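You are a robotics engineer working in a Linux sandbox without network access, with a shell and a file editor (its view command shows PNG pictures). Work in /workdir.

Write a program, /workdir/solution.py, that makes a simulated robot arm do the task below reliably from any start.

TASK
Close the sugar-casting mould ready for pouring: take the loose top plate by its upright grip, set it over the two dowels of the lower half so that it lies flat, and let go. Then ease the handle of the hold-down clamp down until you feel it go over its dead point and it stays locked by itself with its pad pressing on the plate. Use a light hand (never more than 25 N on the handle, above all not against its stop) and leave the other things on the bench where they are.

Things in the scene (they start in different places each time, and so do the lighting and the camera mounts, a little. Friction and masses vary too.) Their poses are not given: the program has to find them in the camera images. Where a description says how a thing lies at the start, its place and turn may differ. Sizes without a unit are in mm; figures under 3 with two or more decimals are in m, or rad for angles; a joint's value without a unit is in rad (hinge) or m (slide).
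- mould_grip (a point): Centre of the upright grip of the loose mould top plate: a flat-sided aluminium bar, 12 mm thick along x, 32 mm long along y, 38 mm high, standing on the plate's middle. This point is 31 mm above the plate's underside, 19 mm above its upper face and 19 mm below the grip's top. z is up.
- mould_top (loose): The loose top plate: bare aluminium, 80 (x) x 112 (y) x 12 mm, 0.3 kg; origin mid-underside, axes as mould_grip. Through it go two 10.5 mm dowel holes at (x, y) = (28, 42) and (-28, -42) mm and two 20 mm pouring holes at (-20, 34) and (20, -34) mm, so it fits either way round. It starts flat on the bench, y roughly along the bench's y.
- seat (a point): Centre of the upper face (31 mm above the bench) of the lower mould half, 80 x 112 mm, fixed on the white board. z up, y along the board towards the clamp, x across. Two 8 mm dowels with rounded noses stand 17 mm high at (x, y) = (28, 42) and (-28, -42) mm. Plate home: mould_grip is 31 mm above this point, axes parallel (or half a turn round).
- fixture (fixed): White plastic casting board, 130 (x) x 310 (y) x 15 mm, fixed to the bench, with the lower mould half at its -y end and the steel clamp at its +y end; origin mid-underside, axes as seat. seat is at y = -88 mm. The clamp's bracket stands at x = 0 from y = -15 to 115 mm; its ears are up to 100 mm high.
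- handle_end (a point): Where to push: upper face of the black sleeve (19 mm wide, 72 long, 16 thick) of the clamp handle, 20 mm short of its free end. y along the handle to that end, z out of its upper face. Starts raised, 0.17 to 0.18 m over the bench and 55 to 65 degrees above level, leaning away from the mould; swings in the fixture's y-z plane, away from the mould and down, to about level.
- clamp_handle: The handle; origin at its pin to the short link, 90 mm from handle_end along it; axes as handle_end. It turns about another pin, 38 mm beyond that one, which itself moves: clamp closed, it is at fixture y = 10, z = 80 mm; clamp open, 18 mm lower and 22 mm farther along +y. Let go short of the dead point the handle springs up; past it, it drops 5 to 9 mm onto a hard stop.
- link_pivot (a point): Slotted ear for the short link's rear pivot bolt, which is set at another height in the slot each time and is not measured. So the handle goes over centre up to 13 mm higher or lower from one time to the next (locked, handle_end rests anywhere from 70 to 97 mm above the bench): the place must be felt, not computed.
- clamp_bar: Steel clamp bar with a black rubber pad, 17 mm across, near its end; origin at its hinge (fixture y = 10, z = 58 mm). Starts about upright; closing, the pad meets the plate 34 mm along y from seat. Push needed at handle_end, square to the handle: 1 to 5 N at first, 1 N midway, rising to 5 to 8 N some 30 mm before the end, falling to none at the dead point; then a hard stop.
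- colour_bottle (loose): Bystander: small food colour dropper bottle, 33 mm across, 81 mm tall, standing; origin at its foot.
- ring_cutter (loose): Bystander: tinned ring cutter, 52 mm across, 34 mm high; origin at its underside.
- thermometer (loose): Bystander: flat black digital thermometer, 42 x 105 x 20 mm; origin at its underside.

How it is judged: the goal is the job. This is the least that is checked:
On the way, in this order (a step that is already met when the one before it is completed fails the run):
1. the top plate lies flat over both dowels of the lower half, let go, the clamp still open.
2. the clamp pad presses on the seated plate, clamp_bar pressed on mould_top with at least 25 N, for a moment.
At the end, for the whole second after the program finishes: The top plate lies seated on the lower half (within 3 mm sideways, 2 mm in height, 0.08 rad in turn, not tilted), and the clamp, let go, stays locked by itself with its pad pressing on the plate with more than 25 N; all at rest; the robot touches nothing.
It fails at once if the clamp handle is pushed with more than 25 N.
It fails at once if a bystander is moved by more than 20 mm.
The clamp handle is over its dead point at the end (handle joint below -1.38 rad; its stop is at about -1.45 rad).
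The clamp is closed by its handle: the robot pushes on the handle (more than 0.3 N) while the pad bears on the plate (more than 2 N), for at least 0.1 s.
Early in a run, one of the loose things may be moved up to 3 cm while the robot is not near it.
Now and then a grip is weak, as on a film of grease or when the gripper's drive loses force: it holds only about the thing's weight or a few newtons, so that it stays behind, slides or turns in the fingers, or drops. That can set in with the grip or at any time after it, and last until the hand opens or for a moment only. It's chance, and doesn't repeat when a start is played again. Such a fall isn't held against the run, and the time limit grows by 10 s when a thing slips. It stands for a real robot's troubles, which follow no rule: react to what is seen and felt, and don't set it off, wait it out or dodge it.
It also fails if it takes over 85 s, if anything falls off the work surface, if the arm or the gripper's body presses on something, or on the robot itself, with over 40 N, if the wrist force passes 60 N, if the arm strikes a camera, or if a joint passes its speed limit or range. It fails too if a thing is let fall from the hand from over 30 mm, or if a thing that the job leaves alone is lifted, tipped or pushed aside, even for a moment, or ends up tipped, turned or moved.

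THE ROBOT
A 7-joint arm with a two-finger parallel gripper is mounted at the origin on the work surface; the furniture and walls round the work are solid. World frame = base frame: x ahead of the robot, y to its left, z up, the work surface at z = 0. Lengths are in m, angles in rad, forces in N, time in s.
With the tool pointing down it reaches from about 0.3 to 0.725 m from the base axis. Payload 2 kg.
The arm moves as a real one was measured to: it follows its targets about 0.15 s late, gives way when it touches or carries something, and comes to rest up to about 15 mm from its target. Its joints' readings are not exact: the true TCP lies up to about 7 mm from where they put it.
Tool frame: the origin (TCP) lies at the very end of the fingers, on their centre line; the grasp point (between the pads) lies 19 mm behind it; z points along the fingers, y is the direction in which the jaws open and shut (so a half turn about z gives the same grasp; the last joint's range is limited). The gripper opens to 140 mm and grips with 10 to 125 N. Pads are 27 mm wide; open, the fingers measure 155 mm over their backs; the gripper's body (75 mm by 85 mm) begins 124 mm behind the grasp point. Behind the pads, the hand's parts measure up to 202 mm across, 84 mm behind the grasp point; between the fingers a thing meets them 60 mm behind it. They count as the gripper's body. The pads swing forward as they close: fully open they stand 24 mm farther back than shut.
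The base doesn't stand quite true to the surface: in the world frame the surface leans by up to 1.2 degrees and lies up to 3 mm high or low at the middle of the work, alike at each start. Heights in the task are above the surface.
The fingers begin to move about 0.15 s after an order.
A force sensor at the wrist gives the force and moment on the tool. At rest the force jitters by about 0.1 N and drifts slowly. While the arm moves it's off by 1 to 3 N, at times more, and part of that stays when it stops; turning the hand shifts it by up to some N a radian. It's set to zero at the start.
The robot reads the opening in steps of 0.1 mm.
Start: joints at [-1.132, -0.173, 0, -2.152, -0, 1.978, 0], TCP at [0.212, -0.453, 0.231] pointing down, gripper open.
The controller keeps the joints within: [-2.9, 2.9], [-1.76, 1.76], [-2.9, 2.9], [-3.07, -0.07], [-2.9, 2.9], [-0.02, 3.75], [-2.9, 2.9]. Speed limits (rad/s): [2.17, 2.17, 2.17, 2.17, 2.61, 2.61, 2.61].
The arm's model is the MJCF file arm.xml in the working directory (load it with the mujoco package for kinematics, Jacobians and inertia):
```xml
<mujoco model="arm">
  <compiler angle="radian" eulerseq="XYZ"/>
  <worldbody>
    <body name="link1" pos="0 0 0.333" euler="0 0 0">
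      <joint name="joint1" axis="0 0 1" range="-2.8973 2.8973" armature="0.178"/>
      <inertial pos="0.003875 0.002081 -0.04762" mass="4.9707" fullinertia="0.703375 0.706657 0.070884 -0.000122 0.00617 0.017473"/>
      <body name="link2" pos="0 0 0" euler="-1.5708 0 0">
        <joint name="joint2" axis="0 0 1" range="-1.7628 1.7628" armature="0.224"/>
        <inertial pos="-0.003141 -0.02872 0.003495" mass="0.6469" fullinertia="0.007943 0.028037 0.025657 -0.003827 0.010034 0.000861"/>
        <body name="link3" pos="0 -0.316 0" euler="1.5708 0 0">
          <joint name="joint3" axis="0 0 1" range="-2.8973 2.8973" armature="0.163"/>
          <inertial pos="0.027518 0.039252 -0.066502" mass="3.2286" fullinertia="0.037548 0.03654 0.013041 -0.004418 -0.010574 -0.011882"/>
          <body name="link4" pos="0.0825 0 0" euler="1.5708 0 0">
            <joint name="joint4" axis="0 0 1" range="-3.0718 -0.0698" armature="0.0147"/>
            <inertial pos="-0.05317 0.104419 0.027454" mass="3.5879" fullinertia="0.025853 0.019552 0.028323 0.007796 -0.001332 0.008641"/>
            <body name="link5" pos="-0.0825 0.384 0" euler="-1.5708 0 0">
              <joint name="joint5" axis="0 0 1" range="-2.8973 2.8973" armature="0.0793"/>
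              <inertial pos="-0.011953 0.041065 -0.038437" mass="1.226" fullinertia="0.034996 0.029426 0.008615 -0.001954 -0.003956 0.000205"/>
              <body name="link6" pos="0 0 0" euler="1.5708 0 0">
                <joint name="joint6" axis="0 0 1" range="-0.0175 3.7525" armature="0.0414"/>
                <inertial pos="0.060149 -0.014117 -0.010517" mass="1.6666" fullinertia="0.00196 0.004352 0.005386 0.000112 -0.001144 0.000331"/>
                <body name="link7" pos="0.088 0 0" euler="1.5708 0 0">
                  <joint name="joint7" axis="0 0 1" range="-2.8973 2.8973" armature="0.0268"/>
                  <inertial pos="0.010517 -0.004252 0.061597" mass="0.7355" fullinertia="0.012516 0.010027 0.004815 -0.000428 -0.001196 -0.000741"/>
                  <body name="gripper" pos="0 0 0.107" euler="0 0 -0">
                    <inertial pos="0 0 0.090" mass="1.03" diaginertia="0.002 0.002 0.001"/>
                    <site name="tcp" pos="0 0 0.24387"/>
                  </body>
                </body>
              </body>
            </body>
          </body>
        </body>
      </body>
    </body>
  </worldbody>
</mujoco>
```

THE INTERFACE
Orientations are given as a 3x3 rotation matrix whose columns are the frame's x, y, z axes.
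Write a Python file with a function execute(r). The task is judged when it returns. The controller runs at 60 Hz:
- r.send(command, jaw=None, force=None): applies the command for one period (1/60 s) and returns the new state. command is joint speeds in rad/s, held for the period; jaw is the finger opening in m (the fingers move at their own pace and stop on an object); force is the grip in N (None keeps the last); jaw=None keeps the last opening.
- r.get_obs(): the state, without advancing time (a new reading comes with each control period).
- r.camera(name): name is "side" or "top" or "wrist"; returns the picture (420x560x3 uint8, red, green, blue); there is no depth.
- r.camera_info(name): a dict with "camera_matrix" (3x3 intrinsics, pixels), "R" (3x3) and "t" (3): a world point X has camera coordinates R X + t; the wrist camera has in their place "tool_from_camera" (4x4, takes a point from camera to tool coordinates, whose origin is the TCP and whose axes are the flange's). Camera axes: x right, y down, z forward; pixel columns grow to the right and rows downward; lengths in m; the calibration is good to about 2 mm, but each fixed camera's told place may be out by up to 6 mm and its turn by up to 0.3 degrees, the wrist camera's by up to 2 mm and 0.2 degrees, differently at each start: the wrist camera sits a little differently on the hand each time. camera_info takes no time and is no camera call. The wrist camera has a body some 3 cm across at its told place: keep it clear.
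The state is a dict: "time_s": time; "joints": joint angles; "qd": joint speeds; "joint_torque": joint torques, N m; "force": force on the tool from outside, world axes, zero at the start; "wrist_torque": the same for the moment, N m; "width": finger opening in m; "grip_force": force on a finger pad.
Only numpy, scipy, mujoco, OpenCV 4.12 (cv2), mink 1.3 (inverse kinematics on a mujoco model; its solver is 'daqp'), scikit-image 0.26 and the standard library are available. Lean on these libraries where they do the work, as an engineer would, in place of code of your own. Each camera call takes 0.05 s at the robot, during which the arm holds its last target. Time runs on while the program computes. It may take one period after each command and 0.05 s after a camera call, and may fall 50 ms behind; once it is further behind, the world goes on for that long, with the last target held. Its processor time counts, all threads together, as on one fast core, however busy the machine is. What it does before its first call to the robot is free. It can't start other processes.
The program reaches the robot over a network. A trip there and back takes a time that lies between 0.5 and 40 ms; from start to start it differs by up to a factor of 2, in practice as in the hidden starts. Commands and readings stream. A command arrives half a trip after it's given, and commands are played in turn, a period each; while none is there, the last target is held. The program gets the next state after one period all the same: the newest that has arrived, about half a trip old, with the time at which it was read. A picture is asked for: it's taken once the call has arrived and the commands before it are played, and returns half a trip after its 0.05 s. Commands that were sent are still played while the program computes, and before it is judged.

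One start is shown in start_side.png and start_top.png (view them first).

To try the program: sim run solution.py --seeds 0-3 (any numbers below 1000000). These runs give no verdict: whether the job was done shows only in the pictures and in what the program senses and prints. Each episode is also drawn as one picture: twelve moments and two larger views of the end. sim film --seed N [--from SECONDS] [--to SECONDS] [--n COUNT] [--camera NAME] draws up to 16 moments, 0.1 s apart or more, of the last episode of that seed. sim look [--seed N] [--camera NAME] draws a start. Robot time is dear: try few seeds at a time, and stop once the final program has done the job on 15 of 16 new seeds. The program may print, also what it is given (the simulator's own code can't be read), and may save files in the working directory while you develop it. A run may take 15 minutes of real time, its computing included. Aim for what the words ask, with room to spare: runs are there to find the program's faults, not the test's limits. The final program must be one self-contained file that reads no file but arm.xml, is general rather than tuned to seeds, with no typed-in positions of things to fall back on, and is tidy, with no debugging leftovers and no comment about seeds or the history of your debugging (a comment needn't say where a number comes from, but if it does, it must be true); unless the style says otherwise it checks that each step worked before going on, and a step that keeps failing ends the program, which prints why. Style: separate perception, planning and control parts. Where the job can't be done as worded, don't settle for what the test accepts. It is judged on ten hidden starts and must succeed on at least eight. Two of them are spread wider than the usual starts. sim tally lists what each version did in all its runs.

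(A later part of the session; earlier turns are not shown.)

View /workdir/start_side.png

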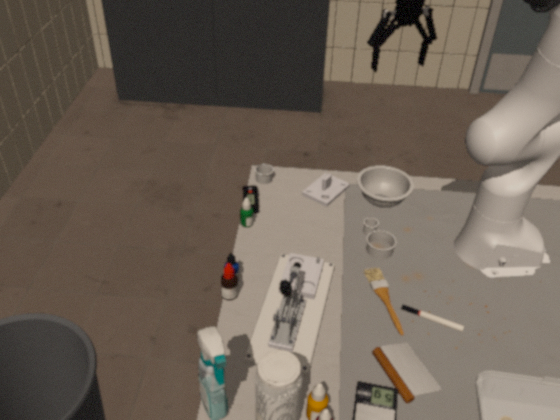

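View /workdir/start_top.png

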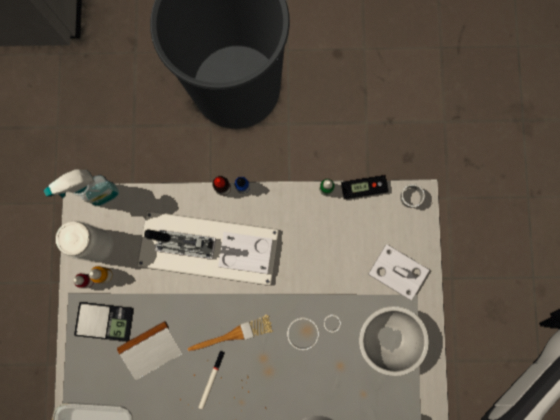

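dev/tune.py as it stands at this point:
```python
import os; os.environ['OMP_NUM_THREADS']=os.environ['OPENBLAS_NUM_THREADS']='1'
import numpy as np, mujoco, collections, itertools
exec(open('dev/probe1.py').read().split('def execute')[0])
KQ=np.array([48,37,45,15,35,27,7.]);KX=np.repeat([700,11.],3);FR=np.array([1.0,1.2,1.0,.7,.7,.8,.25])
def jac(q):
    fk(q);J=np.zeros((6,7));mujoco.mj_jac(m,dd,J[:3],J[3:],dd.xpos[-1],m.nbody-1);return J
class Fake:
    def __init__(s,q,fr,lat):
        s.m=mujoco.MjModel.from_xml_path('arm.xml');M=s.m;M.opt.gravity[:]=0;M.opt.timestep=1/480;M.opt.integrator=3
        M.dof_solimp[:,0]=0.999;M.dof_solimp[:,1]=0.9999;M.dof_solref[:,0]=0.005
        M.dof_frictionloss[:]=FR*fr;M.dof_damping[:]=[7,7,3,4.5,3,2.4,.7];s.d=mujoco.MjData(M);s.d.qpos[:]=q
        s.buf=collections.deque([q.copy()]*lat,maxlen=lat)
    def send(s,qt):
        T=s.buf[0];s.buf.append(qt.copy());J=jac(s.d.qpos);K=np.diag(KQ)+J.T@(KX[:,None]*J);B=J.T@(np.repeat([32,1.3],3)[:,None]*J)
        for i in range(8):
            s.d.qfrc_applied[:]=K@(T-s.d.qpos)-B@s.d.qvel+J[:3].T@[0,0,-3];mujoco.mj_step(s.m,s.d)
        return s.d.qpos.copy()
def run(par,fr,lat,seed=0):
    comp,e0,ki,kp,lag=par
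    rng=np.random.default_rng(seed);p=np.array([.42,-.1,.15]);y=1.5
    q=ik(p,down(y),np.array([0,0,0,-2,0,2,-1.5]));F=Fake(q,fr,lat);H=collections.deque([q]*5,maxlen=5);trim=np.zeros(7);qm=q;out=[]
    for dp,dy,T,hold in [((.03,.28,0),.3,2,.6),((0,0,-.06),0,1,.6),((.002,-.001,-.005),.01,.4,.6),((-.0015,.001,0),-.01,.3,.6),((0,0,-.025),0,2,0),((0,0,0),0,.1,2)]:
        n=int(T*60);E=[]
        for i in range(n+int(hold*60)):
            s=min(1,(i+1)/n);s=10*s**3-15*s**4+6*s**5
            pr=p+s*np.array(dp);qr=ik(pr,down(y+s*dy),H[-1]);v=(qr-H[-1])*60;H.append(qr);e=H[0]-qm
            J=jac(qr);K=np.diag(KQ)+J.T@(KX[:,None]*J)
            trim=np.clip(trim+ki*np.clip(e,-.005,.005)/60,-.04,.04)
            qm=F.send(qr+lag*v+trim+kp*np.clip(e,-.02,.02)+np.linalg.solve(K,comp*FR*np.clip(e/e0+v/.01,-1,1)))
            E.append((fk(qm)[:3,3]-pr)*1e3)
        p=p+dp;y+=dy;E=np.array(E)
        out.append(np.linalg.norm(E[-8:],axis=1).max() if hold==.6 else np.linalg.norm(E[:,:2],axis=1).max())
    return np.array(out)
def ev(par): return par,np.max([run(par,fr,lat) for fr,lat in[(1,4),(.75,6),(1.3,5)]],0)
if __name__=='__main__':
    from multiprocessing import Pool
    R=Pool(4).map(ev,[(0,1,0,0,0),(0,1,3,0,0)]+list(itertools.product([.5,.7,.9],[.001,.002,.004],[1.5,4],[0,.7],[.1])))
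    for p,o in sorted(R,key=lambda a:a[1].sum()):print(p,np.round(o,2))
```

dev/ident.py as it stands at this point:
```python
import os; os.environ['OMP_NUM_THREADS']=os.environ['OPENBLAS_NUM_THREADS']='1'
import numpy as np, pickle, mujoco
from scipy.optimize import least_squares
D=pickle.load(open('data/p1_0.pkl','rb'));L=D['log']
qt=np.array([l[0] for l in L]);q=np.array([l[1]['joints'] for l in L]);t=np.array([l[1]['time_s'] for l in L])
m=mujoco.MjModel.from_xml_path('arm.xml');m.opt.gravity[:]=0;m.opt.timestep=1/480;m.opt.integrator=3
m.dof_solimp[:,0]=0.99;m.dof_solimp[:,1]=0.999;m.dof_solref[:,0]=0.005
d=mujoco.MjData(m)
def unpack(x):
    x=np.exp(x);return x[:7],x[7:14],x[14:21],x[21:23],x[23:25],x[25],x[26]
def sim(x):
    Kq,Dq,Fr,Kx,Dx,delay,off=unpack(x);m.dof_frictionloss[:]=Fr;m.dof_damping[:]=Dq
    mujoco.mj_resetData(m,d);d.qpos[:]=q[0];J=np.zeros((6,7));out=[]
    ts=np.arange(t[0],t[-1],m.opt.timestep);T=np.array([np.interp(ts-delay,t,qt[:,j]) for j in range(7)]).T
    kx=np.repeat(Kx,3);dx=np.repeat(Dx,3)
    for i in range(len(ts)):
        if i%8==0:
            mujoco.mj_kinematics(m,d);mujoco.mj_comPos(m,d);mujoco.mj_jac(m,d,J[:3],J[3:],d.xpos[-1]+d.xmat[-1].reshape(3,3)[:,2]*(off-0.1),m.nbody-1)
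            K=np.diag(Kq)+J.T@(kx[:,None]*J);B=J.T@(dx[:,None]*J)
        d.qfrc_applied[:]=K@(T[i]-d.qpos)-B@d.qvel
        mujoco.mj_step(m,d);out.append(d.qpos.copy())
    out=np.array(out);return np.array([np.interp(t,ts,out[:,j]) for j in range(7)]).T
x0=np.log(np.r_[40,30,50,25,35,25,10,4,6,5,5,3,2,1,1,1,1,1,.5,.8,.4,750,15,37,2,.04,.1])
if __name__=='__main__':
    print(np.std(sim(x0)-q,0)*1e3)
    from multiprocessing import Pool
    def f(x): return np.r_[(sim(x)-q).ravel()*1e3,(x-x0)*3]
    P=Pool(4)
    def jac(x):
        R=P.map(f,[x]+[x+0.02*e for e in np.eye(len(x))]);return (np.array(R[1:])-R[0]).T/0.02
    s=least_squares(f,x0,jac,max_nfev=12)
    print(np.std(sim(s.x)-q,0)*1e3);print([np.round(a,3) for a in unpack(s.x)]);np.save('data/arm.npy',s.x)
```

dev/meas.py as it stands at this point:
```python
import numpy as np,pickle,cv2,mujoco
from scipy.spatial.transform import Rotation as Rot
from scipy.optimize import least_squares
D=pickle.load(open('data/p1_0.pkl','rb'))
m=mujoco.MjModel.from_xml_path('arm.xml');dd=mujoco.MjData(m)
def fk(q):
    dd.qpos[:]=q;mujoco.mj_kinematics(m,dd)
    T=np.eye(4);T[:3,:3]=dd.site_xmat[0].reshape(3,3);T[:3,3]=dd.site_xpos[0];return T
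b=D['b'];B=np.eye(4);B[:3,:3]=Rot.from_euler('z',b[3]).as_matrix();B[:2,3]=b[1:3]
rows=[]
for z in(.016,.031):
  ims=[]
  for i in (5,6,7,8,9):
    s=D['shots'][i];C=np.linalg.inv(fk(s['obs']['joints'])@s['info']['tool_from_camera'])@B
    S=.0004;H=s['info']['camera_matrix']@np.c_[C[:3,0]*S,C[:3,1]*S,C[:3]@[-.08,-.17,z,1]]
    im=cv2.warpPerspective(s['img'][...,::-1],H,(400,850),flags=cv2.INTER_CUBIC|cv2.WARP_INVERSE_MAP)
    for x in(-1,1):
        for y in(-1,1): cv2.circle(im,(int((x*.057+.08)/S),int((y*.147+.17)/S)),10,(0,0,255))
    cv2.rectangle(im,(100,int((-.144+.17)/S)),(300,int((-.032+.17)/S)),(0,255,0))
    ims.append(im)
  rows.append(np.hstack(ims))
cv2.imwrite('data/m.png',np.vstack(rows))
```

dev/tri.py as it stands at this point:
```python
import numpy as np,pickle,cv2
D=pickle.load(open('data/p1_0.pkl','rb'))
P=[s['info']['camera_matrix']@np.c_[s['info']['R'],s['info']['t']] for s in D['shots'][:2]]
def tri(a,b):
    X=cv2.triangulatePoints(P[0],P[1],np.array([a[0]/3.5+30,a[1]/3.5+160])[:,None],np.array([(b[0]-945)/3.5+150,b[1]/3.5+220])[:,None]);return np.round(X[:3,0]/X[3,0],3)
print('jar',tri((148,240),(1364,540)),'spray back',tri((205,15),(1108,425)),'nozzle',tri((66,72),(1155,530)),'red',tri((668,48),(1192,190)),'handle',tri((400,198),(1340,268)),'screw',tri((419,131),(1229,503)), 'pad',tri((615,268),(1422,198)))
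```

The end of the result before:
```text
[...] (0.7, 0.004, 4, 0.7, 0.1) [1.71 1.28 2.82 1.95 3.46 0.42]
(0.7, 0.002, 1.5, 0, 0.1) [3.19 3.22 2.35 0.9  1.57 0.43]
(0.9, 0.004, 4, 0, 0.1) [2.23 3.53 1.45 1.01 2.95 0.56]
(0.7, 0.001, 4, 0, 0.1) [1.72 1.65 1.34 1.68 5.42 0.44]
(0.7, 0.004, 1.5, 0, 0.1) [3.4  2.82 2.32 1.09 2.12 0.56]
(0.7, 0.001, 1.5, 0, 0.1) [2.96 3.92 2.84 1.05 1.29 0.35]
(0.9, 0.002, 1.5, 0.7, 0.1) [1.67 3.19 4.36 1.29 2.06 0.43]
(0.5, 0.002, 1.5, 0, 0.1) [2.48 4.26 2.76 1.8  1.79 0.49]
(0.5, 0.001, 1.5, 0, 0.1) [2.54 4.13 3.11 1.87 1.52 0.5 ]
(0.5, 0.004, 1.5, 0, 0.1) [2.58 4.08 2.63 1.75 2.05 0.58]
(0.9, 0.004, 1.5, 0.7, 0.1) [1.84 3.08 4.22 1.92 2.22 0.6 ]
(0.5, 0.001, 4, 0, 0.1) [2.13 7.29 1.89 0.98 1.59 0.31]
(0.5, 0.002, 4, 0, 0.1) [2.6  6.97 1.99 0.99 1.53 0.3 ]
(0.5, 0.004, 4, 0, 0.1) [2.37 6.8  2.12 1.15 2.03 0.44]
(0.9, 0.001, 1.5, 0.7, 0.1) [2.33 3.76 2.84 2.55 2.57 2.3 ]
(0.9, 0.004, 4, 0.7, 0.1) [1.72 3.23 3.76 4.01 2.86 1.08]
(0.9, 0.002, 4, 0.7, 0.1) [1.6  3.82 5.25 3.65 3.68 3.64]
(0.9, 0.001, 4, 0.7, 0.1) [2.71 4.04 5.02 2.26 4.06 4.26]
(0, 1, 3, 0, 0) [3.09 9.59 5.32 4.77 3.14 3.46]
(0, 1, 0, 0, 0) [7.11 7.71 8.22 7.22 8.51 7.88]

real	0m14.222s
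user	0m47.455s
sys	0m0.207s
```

```bash
cd /workdir; python - <<'E'
s=open('dev/tune.py').read()
s=s.replace("comp,e0,ki,kp,lag=par","comp,e0,ki,kp,lag,td,v0,ec,leak=par")
s=s.replace("e=H[0]-qm","e=H[0]-qm+td*((H[1]-H[0])*60-F.d.qvel-rng.normal(0,.0012,7))")
s=s.replace("np.clip(trim+ki*np.clip(e,-.005,.005)/60,-.04,.04)","np.clip(trim*(1-leak*np.abs(v)/60)+ki*np.clip(e,-ec,ec)/60,-.04,.04)").replace("v/.01","v/v0")
s=s.split("if __name__")[0]+'''
if __name__=='__main__':
    from multiprocessing import Pool
    P=Pool(4);mu=np.log([.75,.002,2,.5,.1,.05,.01,.004,5]);sd=np.array([.2,.6,.6,.8,.3,.6,.8,.6,1.]);rng=np.random.default_rng(0)
    for g in range(9):
        X=mu+sd*rng.normal(size=(48,9));R=P.map(ev,list(np.exp(X)));c=np.array([o@[.5,1,1,1,2,1] for _,o in R]);k=np.argsort(c)[:9]
        mu=X[k].mean(0);sd=.4*sd+.6*X[k].std(0)*1.1;print(np.round(np.exp(mu),4),np.round(ev(np.exp(mu))[1],2))
'''
open('dev/tune.py','w').write(s)
E
time python dev/tune.py
```

```text
[7.3760e-01 2.5000e-03 2.4799e+00 2.8650e-01 8.8700e-02 4.9600e-02
 1.2700e-02 5.0000e-03 4.0463e+00] [1.51 1.46 1.88 1.02 1.23 0.43]
[7.9360e-01 2.2000e-03 2.4845e+00 2.8160e-01 9.2100e-02 5.3700e-02
 1.2100e-02 5.8000e-03 4.4444e+00] [1.62 0.63 1.74 0.8  1.15 0.28]
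[7.7240e-01 1.9000e-03 2.2667e+00 2.7600e-01 8.9500e-02 5.4900e-02
 1.3300e-02 1.1000e-02 3.5682e+00] [1.74 0.7  1.76 0.66 1.18 0.3 ]
[0.6923 0.0023 1.9447 0.3469 0.0869 0.0672 0.0123 0.0117 1.838 ] [1.72 0.74 1.58 0.78 1.1  0.41]
[0.6897 0.0024 1.6859 0.2783 0.0906 0.1065 0.0106 0.0117 1.4584] [1.84 0.78 1.32 0.8  1.08 0.34]
[0.6682 0.0025 1.9476 0.2513 0.0867 0.1359 0.0103 0.0104 1.3666] [1.63 0.74 1.3  0.78 1.14 0.34]
[0.6863 0.0025 1.8638 0.2317 0.0872 0.1314 0.0111 0.0137 1.2655] [1.65 0.77 1.35 0.73 1.11 0.31]
[0.7174 0.0027 1.7372 0.2389 0.0885 0.1337 0.0112 0.0139 1.3452] [1.66 0.84 1.31 0.75 1.14 0.38]
[0.7162 0.003  1.497  0.2388 0.0924 0.1568 0.013  0.0136 1.3359] [1.94 0.87 1.1  0.55 1.19 0.36]

real	2m53.143s
user	9m41.052s
sys	0m0.416s
```

```bash
cd /workdir; cat > solution.py <<'E'
"""Close the sugar-casting mould: seat the top plate on its dowels, then lock the clamp.

Parts: shapes of the things, perception, planning, control, and the job that ties them together.
Poses are 4x4 matrices, in the world frame unless named otherwise. Units: m, rad, N, s.
"""
from collections import deque
from typing import NamedTuple

import cv2
import mink
import mujoco
import numpy as np
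from scipy import fft
from scipy.optimize import least_squares
from scipy.spatial.transform import Rotation

cv2.setNumThreads(0)
inv, norm = np.linalg.inv, np.linalg.norm
UP = np.array([0.0, 0.0, 1.0])


class StepFailed(Exception):
    """A step did not work; the message says why."""


def pose(xyz=(0, 0, 0), rotvec=(0, 0, 0)):
    T = np.eye(4)
    T[:3, :3] = Rotation.from_rotvec(rotvec).as_matrix()
    T[:3, 3] = xyz
    return T


def apply(T, points):
    return points @ T[:3, :3].T + T[:3, 3]


def rotvec_of(T):
    return Rotation.from_matrix(T[:3, :3]).as_rotvec()


def tilt_of(T):
    return np.arccos(np.clip(T[2, 2], -1, 1))


def shifted(T, offset):
    return pose(offset) @ T


HALF_TURN = pose(rotvec=np.pi * UP)


def nearer_turn(T, like):
    """Of a plate pose and its half-turned twin, the one that is turned like `like`."""
    return T if T[:3, 1] @ like[:3, 1] >= 0 else T @ HALF_TURN


# ------------------------------------------------------------------------------- shapes

PLATE_THICKNESS = 0.012
GRIP_THICKNESS = 0.012
BOARD_THICKNESS = 0.015
DOWEL_HEIGHT = 0.017
SEAT = pose((0, -0.088, 0.031))  # in the board's frame


class Outline(NamedTuple):
    """Samples of a thing's level edges, in its own frame."""
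    points: np.ndarray
    normals: np.ndarray  # level, pointing away from the face that the edge bounds
    walls: np.ndarray  # height of the wall below the edge
    spots: np.ndarray  # whether the edge is the rim of a dark spot
    weights: np.ndarray

    def __add__(self, other):
        return Outline(*(np.concatenate(pair) for pair in zip(self, other)))


def edge(points, normals, z, wall=0.0, spot=False, weight=1.0):
    ones = np.ones(len(points))
    return Outline(np.c_[points, z * ones], np.c_[normals, 0 * ones], wall * ones,
                   spot * ones > 0, weight * ones)


def rectangle(centre, size, z, **kind):
    points, normals = [], []
    half = np.array(size) / 2
    for normal in np.array([(1, 0), (-1, 0), (0, 1), (0, -1)]):
        along = np.abs(normal[::-1])
        for s in np.arange(0.002 - half @ along, half @ along - 0.001, 0.002):
            points.append(centre + normal * half + s * along)
            normals.append(normal)
    return edge(points, normals, z, **kind)


def circle(centre, diameter, z, hole=False, **kind):
    angles = np.linspace(0, 2 * np.pi, int(np.pi * diameter / 0.0015), endpoint=False)
    rays = np.c_[np.cos(angles), np.sin(angles)]
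    return edge(centre + rays * diameter / 2, -rays if hole else rays, z, **kind)


def plate_holes(x, y, diameter):
    return (circle((x, y), diameter, PLATE_THICKNESS, hole=True, wall=PLATE_THICKNESS)
            + circle((-x, -y), diameter, PLATE_THICKNESS, hole=True, wall=PLATE_THICKNESS))


def board_screws(y):
    return (circle((0.057, y), 0.008, 0.016, spot=True, weight=2.0)
            + circle((-0.057, y), 0.008, 0.016, spot=True, weight=2.0))


POURING_HOLES = plate_holes(-0.020, 0.034, 0.020)
PLATE = (rectangle((0, 0), (0.080, 0.112), PLATE_THICKNESS, wall=PLATE_THICKNESS)
         + plate_holes(0.028, 0.042, 0.0105) + POURING_HOLES)
BOARD = (rectangle((0, 0), (0.130, 0.310), 0.013, weight=0.4)
         + board_screws(-0.147) + board_screws(0.147))
LOWER_HALF = rectangle(SEAT[:2, 3], (0.080, 0.112), SEAT[2, 3], wall=0.016)


# --------------------------------------------------------------------------- perception

class View:
    """A picture with the camera's pose, and the image gradients that the matchers work on."""

    def __init__(self, image, camera_matrix, camera_pose):
        self.image = image.astype(np.float32)
        self.camera_pose = camera_pose
        self.matrix = camera_matrix @ inv(camera_pose)[:3]
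        smooth = cv2.GaussianBlur(self.image, (0, 0), 0.6)
        self.gx = cv2.Sobel(smooth, -1, 1, 0, scale=1 / 8)
        self.gy = cv2.Sobel(smooth, -1, 0, 1, scale=1 / 8)
        self.grey = cv2.cvtColor(smooth, cv2.COLOR_RGB2GRAY)
        self.black = (self.grey < 0.2 * np.percentile(self.grey[::4, ::4], 80)).astype(np.uint8)
        # Large black areas are the fingers and the clamp's rubber parts, which hide edges.
        hiding = cv2.morphologyEx(self.black, cv2.MORPH_OPEN, np.ones((13, 13), np.uint8))
        hiding = cv2.dilate(hiding, np.ones((41, 41), np.uint8)) & self.black
        self.clear = 1 - cv2.dilate(hiding, np.ones((7, 7), np.uint8))

    def project(self, points):
        h = points @ self.matrix[:, :3].T + self.matrix[:, 3]
        return h[..., :2] / h[..., 2:]

    @staticmethod
    def sample(layer, pixels):
        """Values of an image layer at a 2-D array of pixel positions; zero outside the picture."""
        return cv2.remap(layer, pixels.astype(np.float32), None, cv2.INTER_LINEAR)

    def edge_directions(self, plane, cell, shape):
        """Edges on a grid centred in a plane: complex numbers of twice their angle, at most 1."""
        grid = np.array([[cell, 0, -cell * (shape[1] // 2)], [0, cell, -cell * (shape[0] // 2)],
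                         [0, 0, 0], [0, 0, 1]])
        warp = dict(M=self.matrix @ plane @ grid, dsize=shape[::-1],
                    flags=cv2.INTER_LINEAR | cv2.WARP_INVERSE_MAP)
        flat = np.log(cv2.warpPerspective(self.image, **warp) + 10)
        g = cv2.Sobel(flat, -1, 1, 0, scale=1 / 8) + 1j * cv2.Sobel(flat, -1, 0, 1, scale=1 / 8)
        field = (g * g).mean(2) / ((np.abs(g) ** 2).mean(2) + 0.012 ** 2)
        return field * cv2.warpPerspective(self.clear, **warp)


def search(view, outline, frames, cell, shape, turn_step, count=1):
    """Slide and turn a half-turn symmetric outline in the x-y plane of each frame.

    Returns the `count` best separate places of each frame as (score, pose), best first.
    """
    turns = np.arange(-np.pi / 2, np.pi / 2, turn_step)
    place = (outline.points @ [1, 1j, 0]) / cell
    direction = (outline.normals @ [1, 1j, 0]) ** 2 / len(place)
    templates = np.zeros((len(turns), *shape), np.complex64)
    for template, spin in zip(templates, np.exp(1j * turns)):
        p = np.round(place * spin)
        np.add.at(template, (p.imag.astype(int), p.real.astype(int)), direction * spin ** 2)
    templates = fft.fft2(templates, overwrite_x=True).conj()

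    found = []
    for frame in frames:
        field = view.edge_directions(frame @ pose(outline.points[0, 2] * UP), cell, shape)
        scores = fft.ifft2(templates * fft.fft2(field.astype(np.complex64)), overwrite_x=True).real
        best = np.ascontiguousarray(scores.max(0))
        for _ in range(count):
            _, score, _, (u, v) = cv2.minMaxLoc(best)
            offset = (cell * (u - shape[1] // 2), cell * (v - shape[0] // 2), 0)
            found.append((score, frame @ pose(offset, turns[scores[:, v, u].argmax()] * UP)))
            cv2.circle(best, (u, v), int(0.05 / cell), -1, cv2.FILLED)
    return sorted(found, key=lambda item: -item[0])


class Matches(NamedTuple):
    pixels: np.ndarray  # the image edge found for each sample of an outline
    normals: np.ndarray
    offsets: np.ndarray  # its distance from where the sample is expected, in pixels
    weights: np.ndarray  # zero where there is none
    visible: np.ndarray


def match_edges(view, outline, T, reach):
    """Look `reach` pixels to either side of each sample for an image edge that runs its way."""
    points = apply(T, outline.points)
    outward = outline.normals @ T[:3, :3].T
    pixels = view.project(points)
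    along = view.project(points + 1e-4 * np.cross(T[:3, 2], outward)) - pixels
    along /= norm(along, axis=1, keepdims=True)
    across = along[:, ::-1] * [-1, 1]
    wall = ((view.project(points - outline.walls[:, None] * T[:3, 2]) - pixels) * across).sum(1)

    steps = np.arange(-reach - 0.5, reach + 0.6, 0.5)
    line = pixels[:, None] + steps[:, None] * across[:, None]
    gx, gy = (sum(view.sample(g, line + side * along[:, None]) for side in (-1.5, 0, 1.5)) / 3
              for g in (view.gx, view.gy))
    rise = gx * across[:, 0, None, None] + gy * across[:, 1, None, None]
    drift = norm(gx * along[:, 0, None, None] + gy * along[:, 1, None, None], axis=2)
    size = norm(rise, axis=2)
    usable = (size > 1.5) & (size > 1.7 * drift) & (view.sample(view.clear, line) > 0)
    # It gets brighter out of a dark spot, and darker from a level face onto its wall.
    expected = np.where(outline.spots, 1, np.where(wall > 0.7, -1, 0))
    usable &= expected[:, None] * rise.sum(2) >= 0

    before, here, after = size[:, :-2], size[:, 1:-1], size[:, 2:]
    peak = usable[:, 1:-1] & (here > before) & (here >= after)
    strength = peak * here ** 2 / (here ** 2 + 4.0 ** 2)
    pick = np.arange(len(pixels)), (strength * np.exp(-(steps[1:-1] / reach) ** 2)).argmax(1)
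    bend = np.maximum(2 * here[pick] - before[pick] - after[pick], 1e-6)
    offsets = steps[1:-1][pick[1]] + np.clip(0.25 * (after[pick] - before[pick]) / bend, -0.25, 0.25)
    weights = strength[pick] * outline.weights * np.where(wall > 0.7, 0.5, 1.0)
    visible = view.sample(view.clear, pixels[None])[0] > 0
    return Matches(pixels + offsets[:, None] * across, across, offsets, weights * visible, visible)


def support(view, outline, T):
    """The share of the outline's visible samples that lie on an image edge."""
    m = match_edges(view, outline, T, 2)
    hits = (m.weights > 0.05 * outline.weights) & (np.abs(m.offsets) < 1.0)
    return hits @ outline.weights / max(m.visible @ outline.weights, 0.2 * outline.weights.sum())


def fit(view, outline, start, tilt_spread, reaches=(5, 3, 2, 1.5)):
    """Refine a pose on the image edges; `tilt_spread` says how far its tilt may be out."""
    spread = np.array([0.02, 0.02, 0.02, tilt_spread, tilt_spread, 0.2])
    x = np.zeros(6)

    def moved(x):
        return start @ pose(x[:3] * spread[:3], x[3:] * spread[3:])

    for reach in reaches:
        m = match_edges(view, outline, moved(x), reach)

        def residuals(x):
            miss = ((view.project(apply(moved(x), outline.points)) - m.pixels) * m.normals).sum(1)
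            return np.r_[m.weights * reach * np.arctan(miss / (0.5 * reach)) / 2, x]

        x = least_squares(residuals, x, method="lm", xtol=1e-3, ftol=1e-3).x
    return moved(x)
E
cat > dev/util.py <<'E'
import os,sys; os.environ['OMP_NUM_THREADS']=os.environ['OPENBLAS_NUM_THREADS']='1'
sys.path.insert(0,'/workdir')
import pickle,time
from solution import *
np.set_printoptions(precision=2,suppress=True,linewidth=200)
_m=mujoco.MjModel.from_xml_path('arm.xml');_d=mujoco.MjData(_m)
def fk(q):
    _d.qpos[:]=q;mujoco.mj_kinematics(_m,_d)
    T=np.eye(4);T[:3,:3]=_d.site_xmat[0].reshape(3,3);T[:3,3]=_d.site_xpos[0];return T
def mkview(s):
    i=s['info']
    if 'R' in i: T=np.eye(4);T[:3,:3]=i['R'];T[:3,3]=i['t'];T=inv(T)
    else: T=fk(s['obs']['joints'])@i['tool_from_camera']
    return View(s['img'],i['camera_matrix'],T)
def show(T): return f"{T[:3,3]*1e3} {np.degrees(Rotation.from_matrix(T[:3,:3]).as_euler('xyz'))}"
def draw(v,items,half=110,Z=3,c=None):
    if c is None:c=v.project(apply(items[0][1],items[0][0].points).mean(0))
    o=np.round(c).astype(int)-half
    im=cv2.warpAffine((255*(v.image[...,::-1]/255)**.7).astype(np.uint8)*(v.clear[...,None]>0)+np.uint8(60)*(v.clear[...,None]==0)*np.array([1,0,0],np.uint8),np.array([[Z,0,-o[0]*Z],[0,Z,-o[1]*Z]],float),(2*half*Z,2*half*Z),flags=cv2.INTER_CUBIC)
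    for ol,T in items:
        m=match_edges(v,ol,T,2);p=(v.project(apply(T,ol.points))-o)*Z
        for a,w,d,vis in zip(p,m.weights,m.offsets,m.visible):
            if vis:cv2.circle(im,tuple(np.round(a).astype(int)),1,(0,255,0) if w>.03 and abs(d)<1 else (0,0,255),-1)
    return im
def tile(ims,n,f='data/m.png'):
    ims=ims+[ims[0]*0]*(-len(ims)%n);cv2.imwrite(f,np.vstack([np.hstack(ims[i:i+n]) for i in range(0,len(ims),n)]))
E
cat > dev/t1.py <<'E'
from util import *
D=pickle.load(open('data/p1_0.pkl','rb'));V=[mkview(s) for s in D['shots']]
t=time.process_time()
W=pose((.5,0,0))
p=search(V[0],PLATE,[W],.002,(512,256),np.radians(3),3);b=search(V[0],BOARD,[W],.002,(512,256),np.radians(2))
print(time.process_time()-t)
for s,T in p+b:print(round(s,2),show(T))
ims=[]
for i in (2,3,4):
    t=time.process_time()
    s,T=search(V[i],PLATE,[p[0][1]],.0015,(160,160),np.radians(3))[0];T=fit(V[i],PLATE,T,.05);print(i,round(s,2),show(T),support(V[i],PLATE,T),support(V[i],POURING_HOLES,T),time.process_time()-t);ims.append(draw(V[i],[(PLATE,T)]))
for i in (5,6,7,8,9):
    T=fit(V[i],BOARD,b[0][1],.03,(10,7,5,3,2));T=fit(V[i],BOARD+LOWER_HALF,T,.03);print(i,show(T),support(V[i],BOARD,T),support(V[i],LOWER_HALF,T));ims.append(draw(V[i],[(LOWER_HALF,T),(BOARD,T)]))
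    m=match_edges(V[i],BOARD+LOWER_HALF,T,2);O=BOARD+LOWER_HALF
    for nm,k in [('bx+',(O.weights<.5)&(O.normals[:,0]>.9)),('bx-',(O.weights<.5)&(O.normals[:,0]<-.9)),('by-',(O.weights<.5)&(O.normals[:,1]<-.9)),('by+',(O.weights<.5)&(O.normals[:,1]>.9)),('screw',O.spots)]+[(f'l{a}{s}',(O.walls>0)&(O.normals[:,a]*s>.9)) for a in(0,1) for s in(1,-1)]:
        k=k&(m.weights>.03);print('  ',nm,k.sum(),round(np.median(m.offsets[k]),2) if k.any() else '',end='')
    print()
tile(ims,3)
E
python dev/t1.py
```

View /workdir/data/m.png

```text
2.1569779110000002
0.92 [ 422. -144.    0.] [ 0.  0. 15.]
0.44 [430. 174.   0.] [  0.   0. -18.]
0.37 [484. 284.   0.] [  0.   0. -21.]
0.69 [452. 258.   0.] [  0.   0. -16.]
2 0.89 [ 418.48 -153.84    2.83] [-0.26  0.95 16.88] 0.8653846153846154 0.6463414634146342 0.07507914400000004
3 0.86 [ 422.79 -167.37    2.86] [-1.43  1.51 17.06] 0.8974358974358975 0.9390243902439024 0.052483264999999335
4 0.66 [ 423.28 -166.28    2.76] [-1.1   1.55 17.09] 0.8312236286919831 0.8780487804878049 0.05932591899999995
5 [452.88 250.84  -5.26] [ -0.23  -0.26 -16.47] 0.8320105820105821 0.75
   bx+ 154 -0.85   bx- 154 -0.59   by- 64 1.13   by+ 51 0.52   screw 64 0.0   l01 48 0.12   l0-1 51 0.52   l11 27 0.96   l1-1 39 0.04
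6 [451.42 253.21  -6.14] [ -1.16  -1.38 -16.17] 0.8601694915254235 0.574468085106383
   bx+ 123 -0.17   bx- 122 -0.07   by- 63 1.23   by+ 0    screw 32 0.21   l01 47 0.6   l0-1 52 0.19   l11 25 1.95   l1-1 39 0.73
7 [451.52 254.57  -1.42] [  0.47  -1.68 -16.31] 0.73546511627907 0.6691729323308271
   bx+ 63 0.27   bx- 51 -0.16   by- 64 1.57   by+ 0    screw 32 0.33   l01 35 1.56   l0-1 38 0.09   l11 4 0.99   l1-1 38 0.33
8 [455.31 250.97  -4.22] [ -1.65  -0.26 -16.59] 0.9516129032258065 0.32116788321167883
   bx+ 139 -0.32   bx- 142 -0.23   by- 0    by+ 45 0.39   screw 32 -0.03   l01 29 0.98   l0-1 34 0.38   l11 28 -1.47   l1-1 0 
9 [452.54 245.81   8.76] [ -2.95   4.94 -17.51] 0.4493670886075949 0.48404255319148937
   bx+ 118 -0.11   bx- 141 -1.13   by- 1 1.82   by+ 33 0.98   screw 22 -0.02   l01 49 -0.28   l0-1 49 -0.18   l11 2 -0.17   l1-1 0
```

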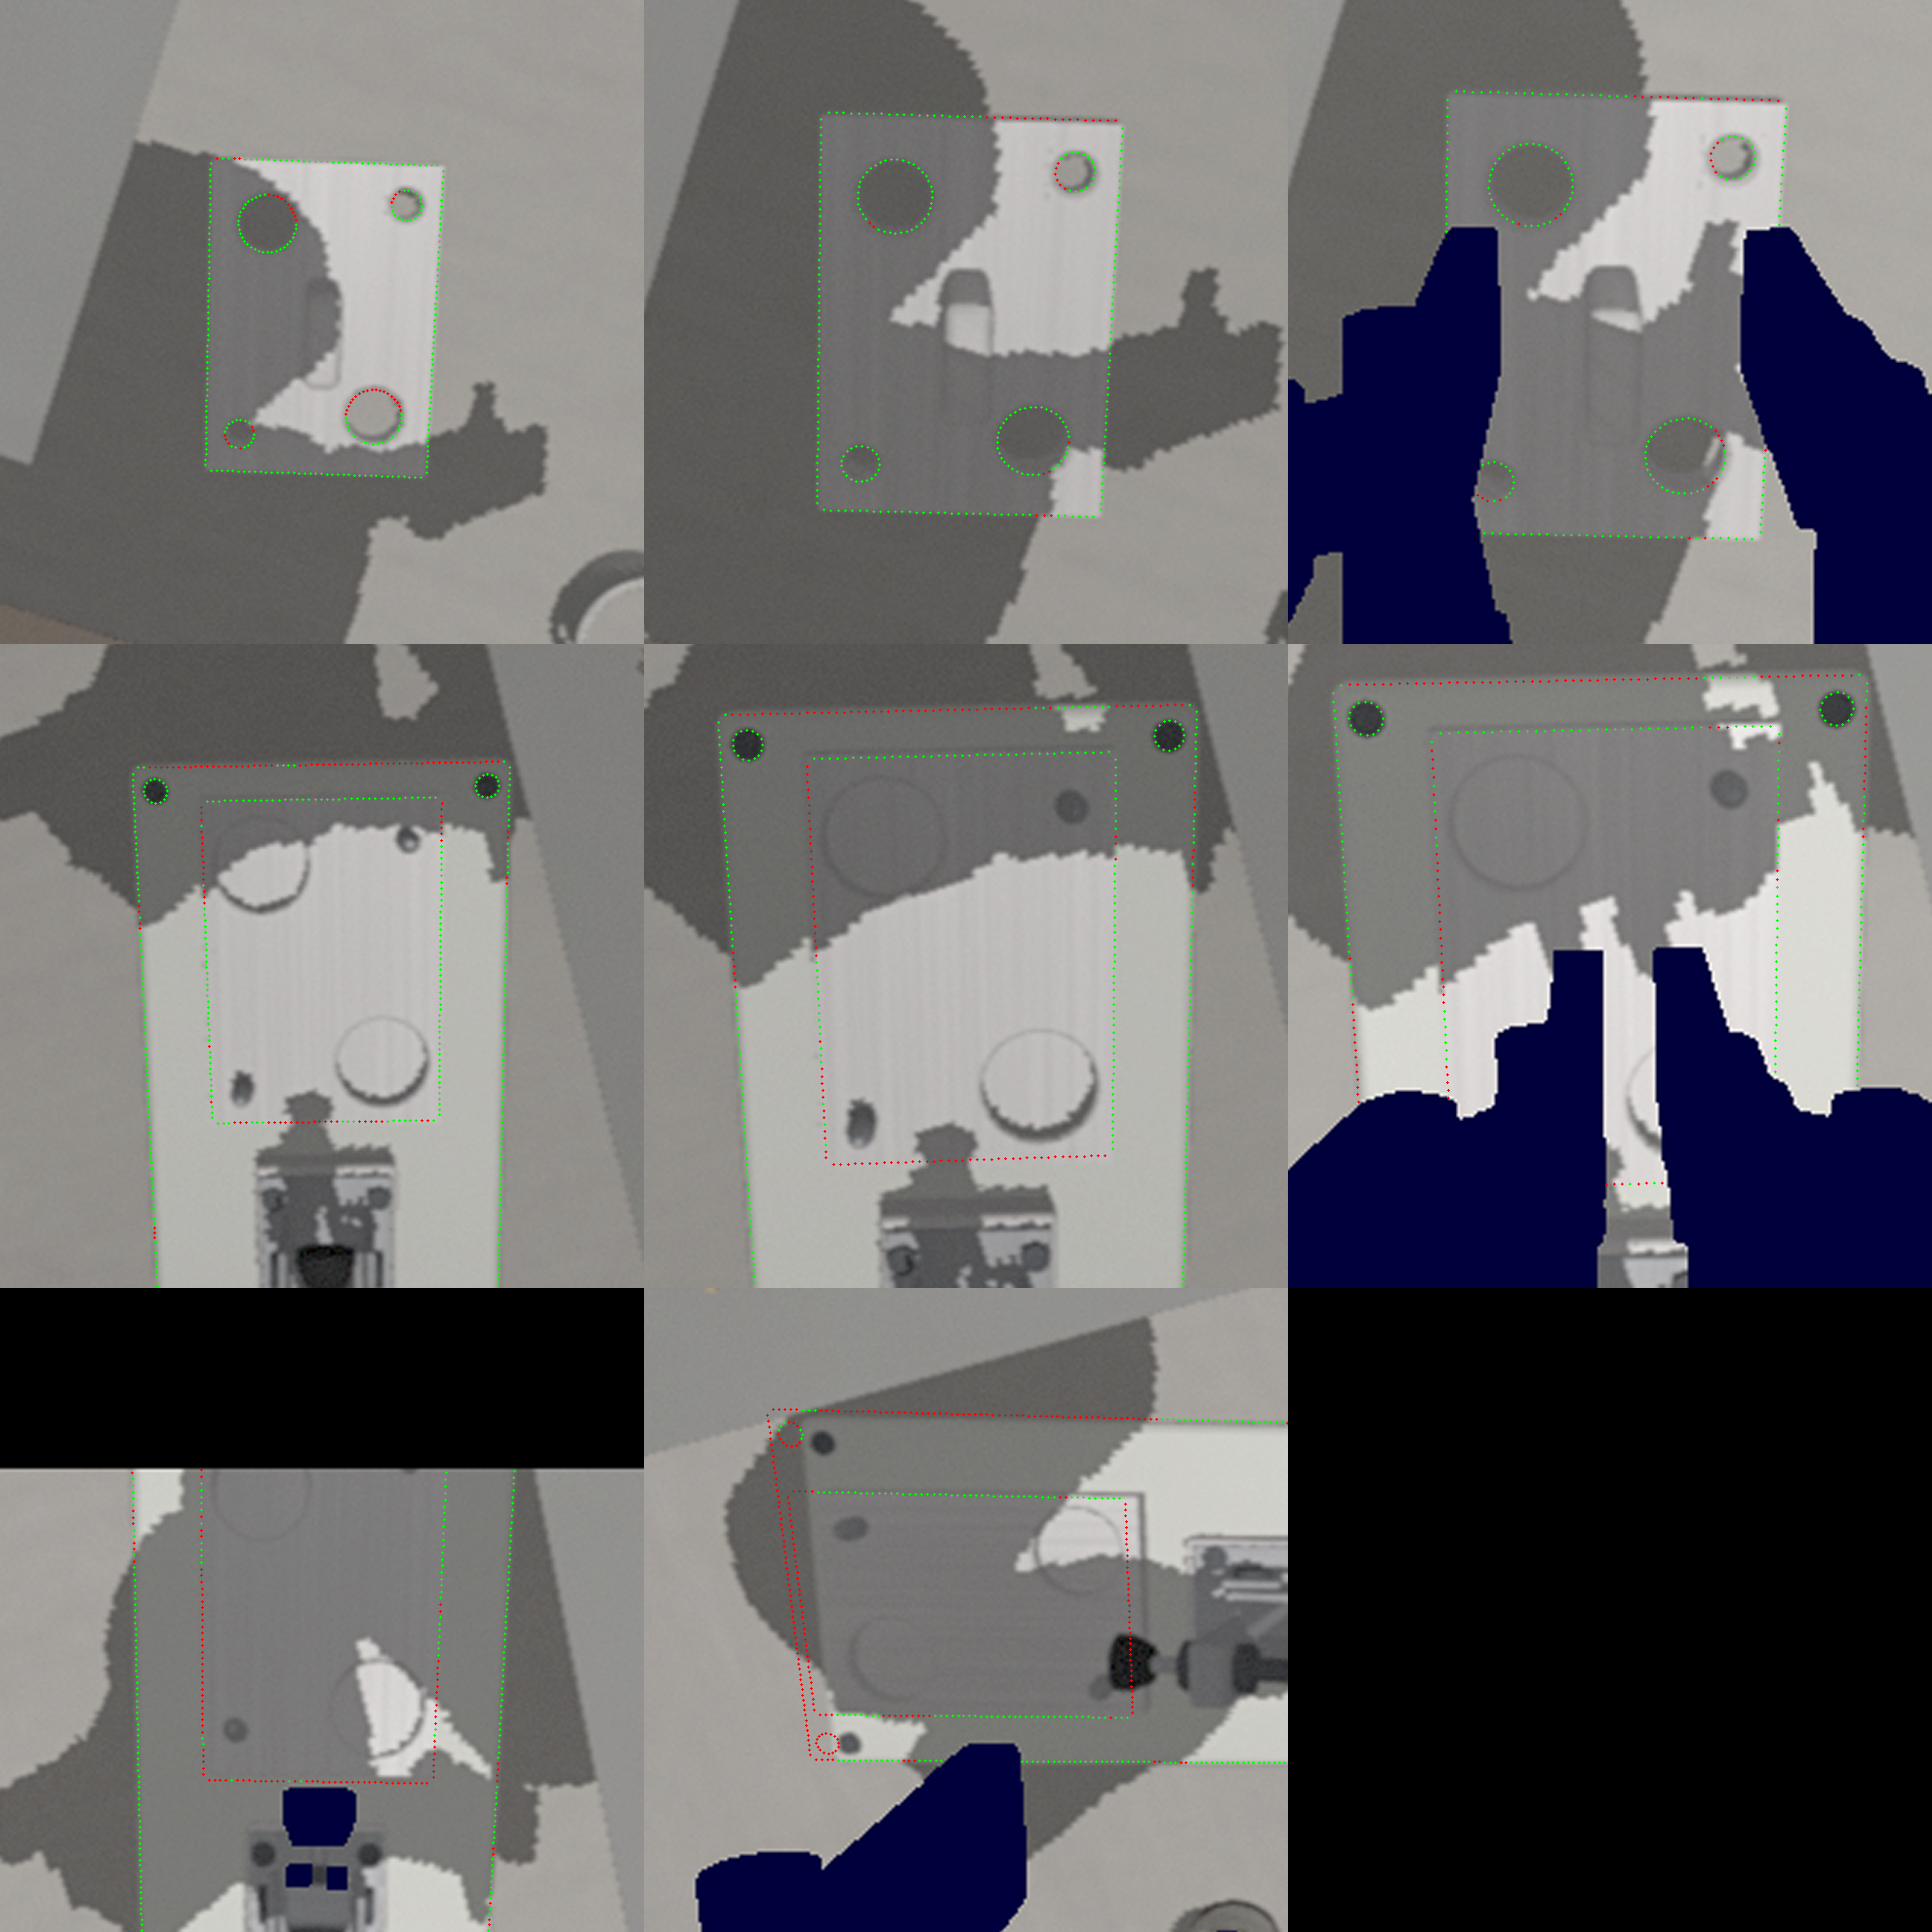

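```bash
cd /workdir; cat > dev/bundle.py <<'E'
from util import *
D=pickle.load(open('data/p1_0.pkl','rb'));V=[mkview(s) for s in D['shots']]
B0=pose((.452,.251,-.004),(0,0,np.radians(-16.4)))
def model(p):
    sx,sy,sz,sd,bz,bw,cd,k1=p*1e-3
    O=rectangle((0,0),(.13,.31),bz,weight=.3);O=O._replace(points=O.points+O.normals*bw)
    def circ(c,d0,d,z,**k):
        o=circle(c,d0,z,**k);return o._replace(points=o.points+o.normals*(d-d0)/2*(-1 if k.get('hole') else 1))
    for a in(-1,1):
        for b in(-1,1):O=O+circ((a*sx,b*sy),.008,sd,sz,spot=True,weight=2)
    O=O+LOWER_HALF
    for a in(-1,1):O=O+circ((a*.02,-.088-a*.034),.032,cd,.031,hole=True,wall=.004)
    return O
p=np.array([56.,146,16,8,13,0,32,0]);ids=[5,6,7,8,9]
Ts=[fit(V[i],model(p),search(V[i],BOARD,[B0],.0015,(256,256),np.radians(1))[0][1] if i==9 else B0,.02,(7,5,3,2)) for i in ids]
Ts=[nearer_turn(T,B0) for T in Ts];Ts[-1]=fit(V[9],model(p),Ts[-1],.02)
for usek in(0,1):
  for it in range(3):
    M=[match_edges(V[i],model(p),T,2.5) for i,T in zip(ids,Ts)]
    def res(x):
        O=model(x[:8]);R=[(x[2]-16)/1,(x[4]-13)/1,x[7]*(1e-3 if usek else 10)]
        for j,i in enumerate(ids):
            y=x[8+6*j:14+6*j]*1e-3;uv=V[i].project(apply(Ts[j]@pose(y[:3],y[3:]),O.points));c=uv-[274,211];uv=uv+c*x[7]*1e-3*(c**2).sum(1)[:,None]/402**2
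            R=np.r_[R,M[j].weights*np.arctan(((uv-M[j].pixels)*M[j].normals).sum(1)),y[3:5]/.02]
        return R
    s=least_squares(res,np.r_[p,np.zeros(30)],diff_step=None,method='lm');x=s.x;p=x[:8]
    Ts=[T@pose(x[8+6*j:11+6*j]*1e-3,x[11+6*j:14+6*j]*1e-3) for j,T in enumerate(Ts)]
  print(p,s.cost)
  for T in Ts:print(show(T))
  if not usek: tile([draw(V[i],[(model(p),T)],c=V[i].project(apply(T,np.array([0,-.07,.02])))) for i,T in zip(ids,Ts)],3)
E
python dev/bundle.py
```

View /workdir/data/m.png

```text
[ 55.87 145.45  15.48   8.07  12.27  -1.03  32.9    0.  ] 94.73101761618035
[452.38 248.95   1.21] [ -0.71  -0.04 -16.47]
[450.96 251.4   -0.87] [ -1.64   0.23 -16.25]
[450.62 252.3   -1.62] [ -1.85  -0.06 -16.23]
[455.19 251.08  -6.93] [  2.29  -0.58 -16.71]
[455.95 249.13   3.14] [ -1.49   0.39 -16.66]
[ 55.73 145.31  15.42   8.01  12.11  -1.15  32.92  27.1 ] 91.17018717423659
[452.36 248.8    0.66] [ -1.08  -0.06 -16.47]
[450.89 251.23  -1.32] [ -1.96   0.27 -16.24]
[450.52 252.14  -2.23] [ -2.19  -0.01 -16.22]
[454.98 250.9   -6.5 ] [  2.56  -0.76 -16.79]
[456.39 249.23   2.1 ] [ -1.08  -0.06 -16.56]
```

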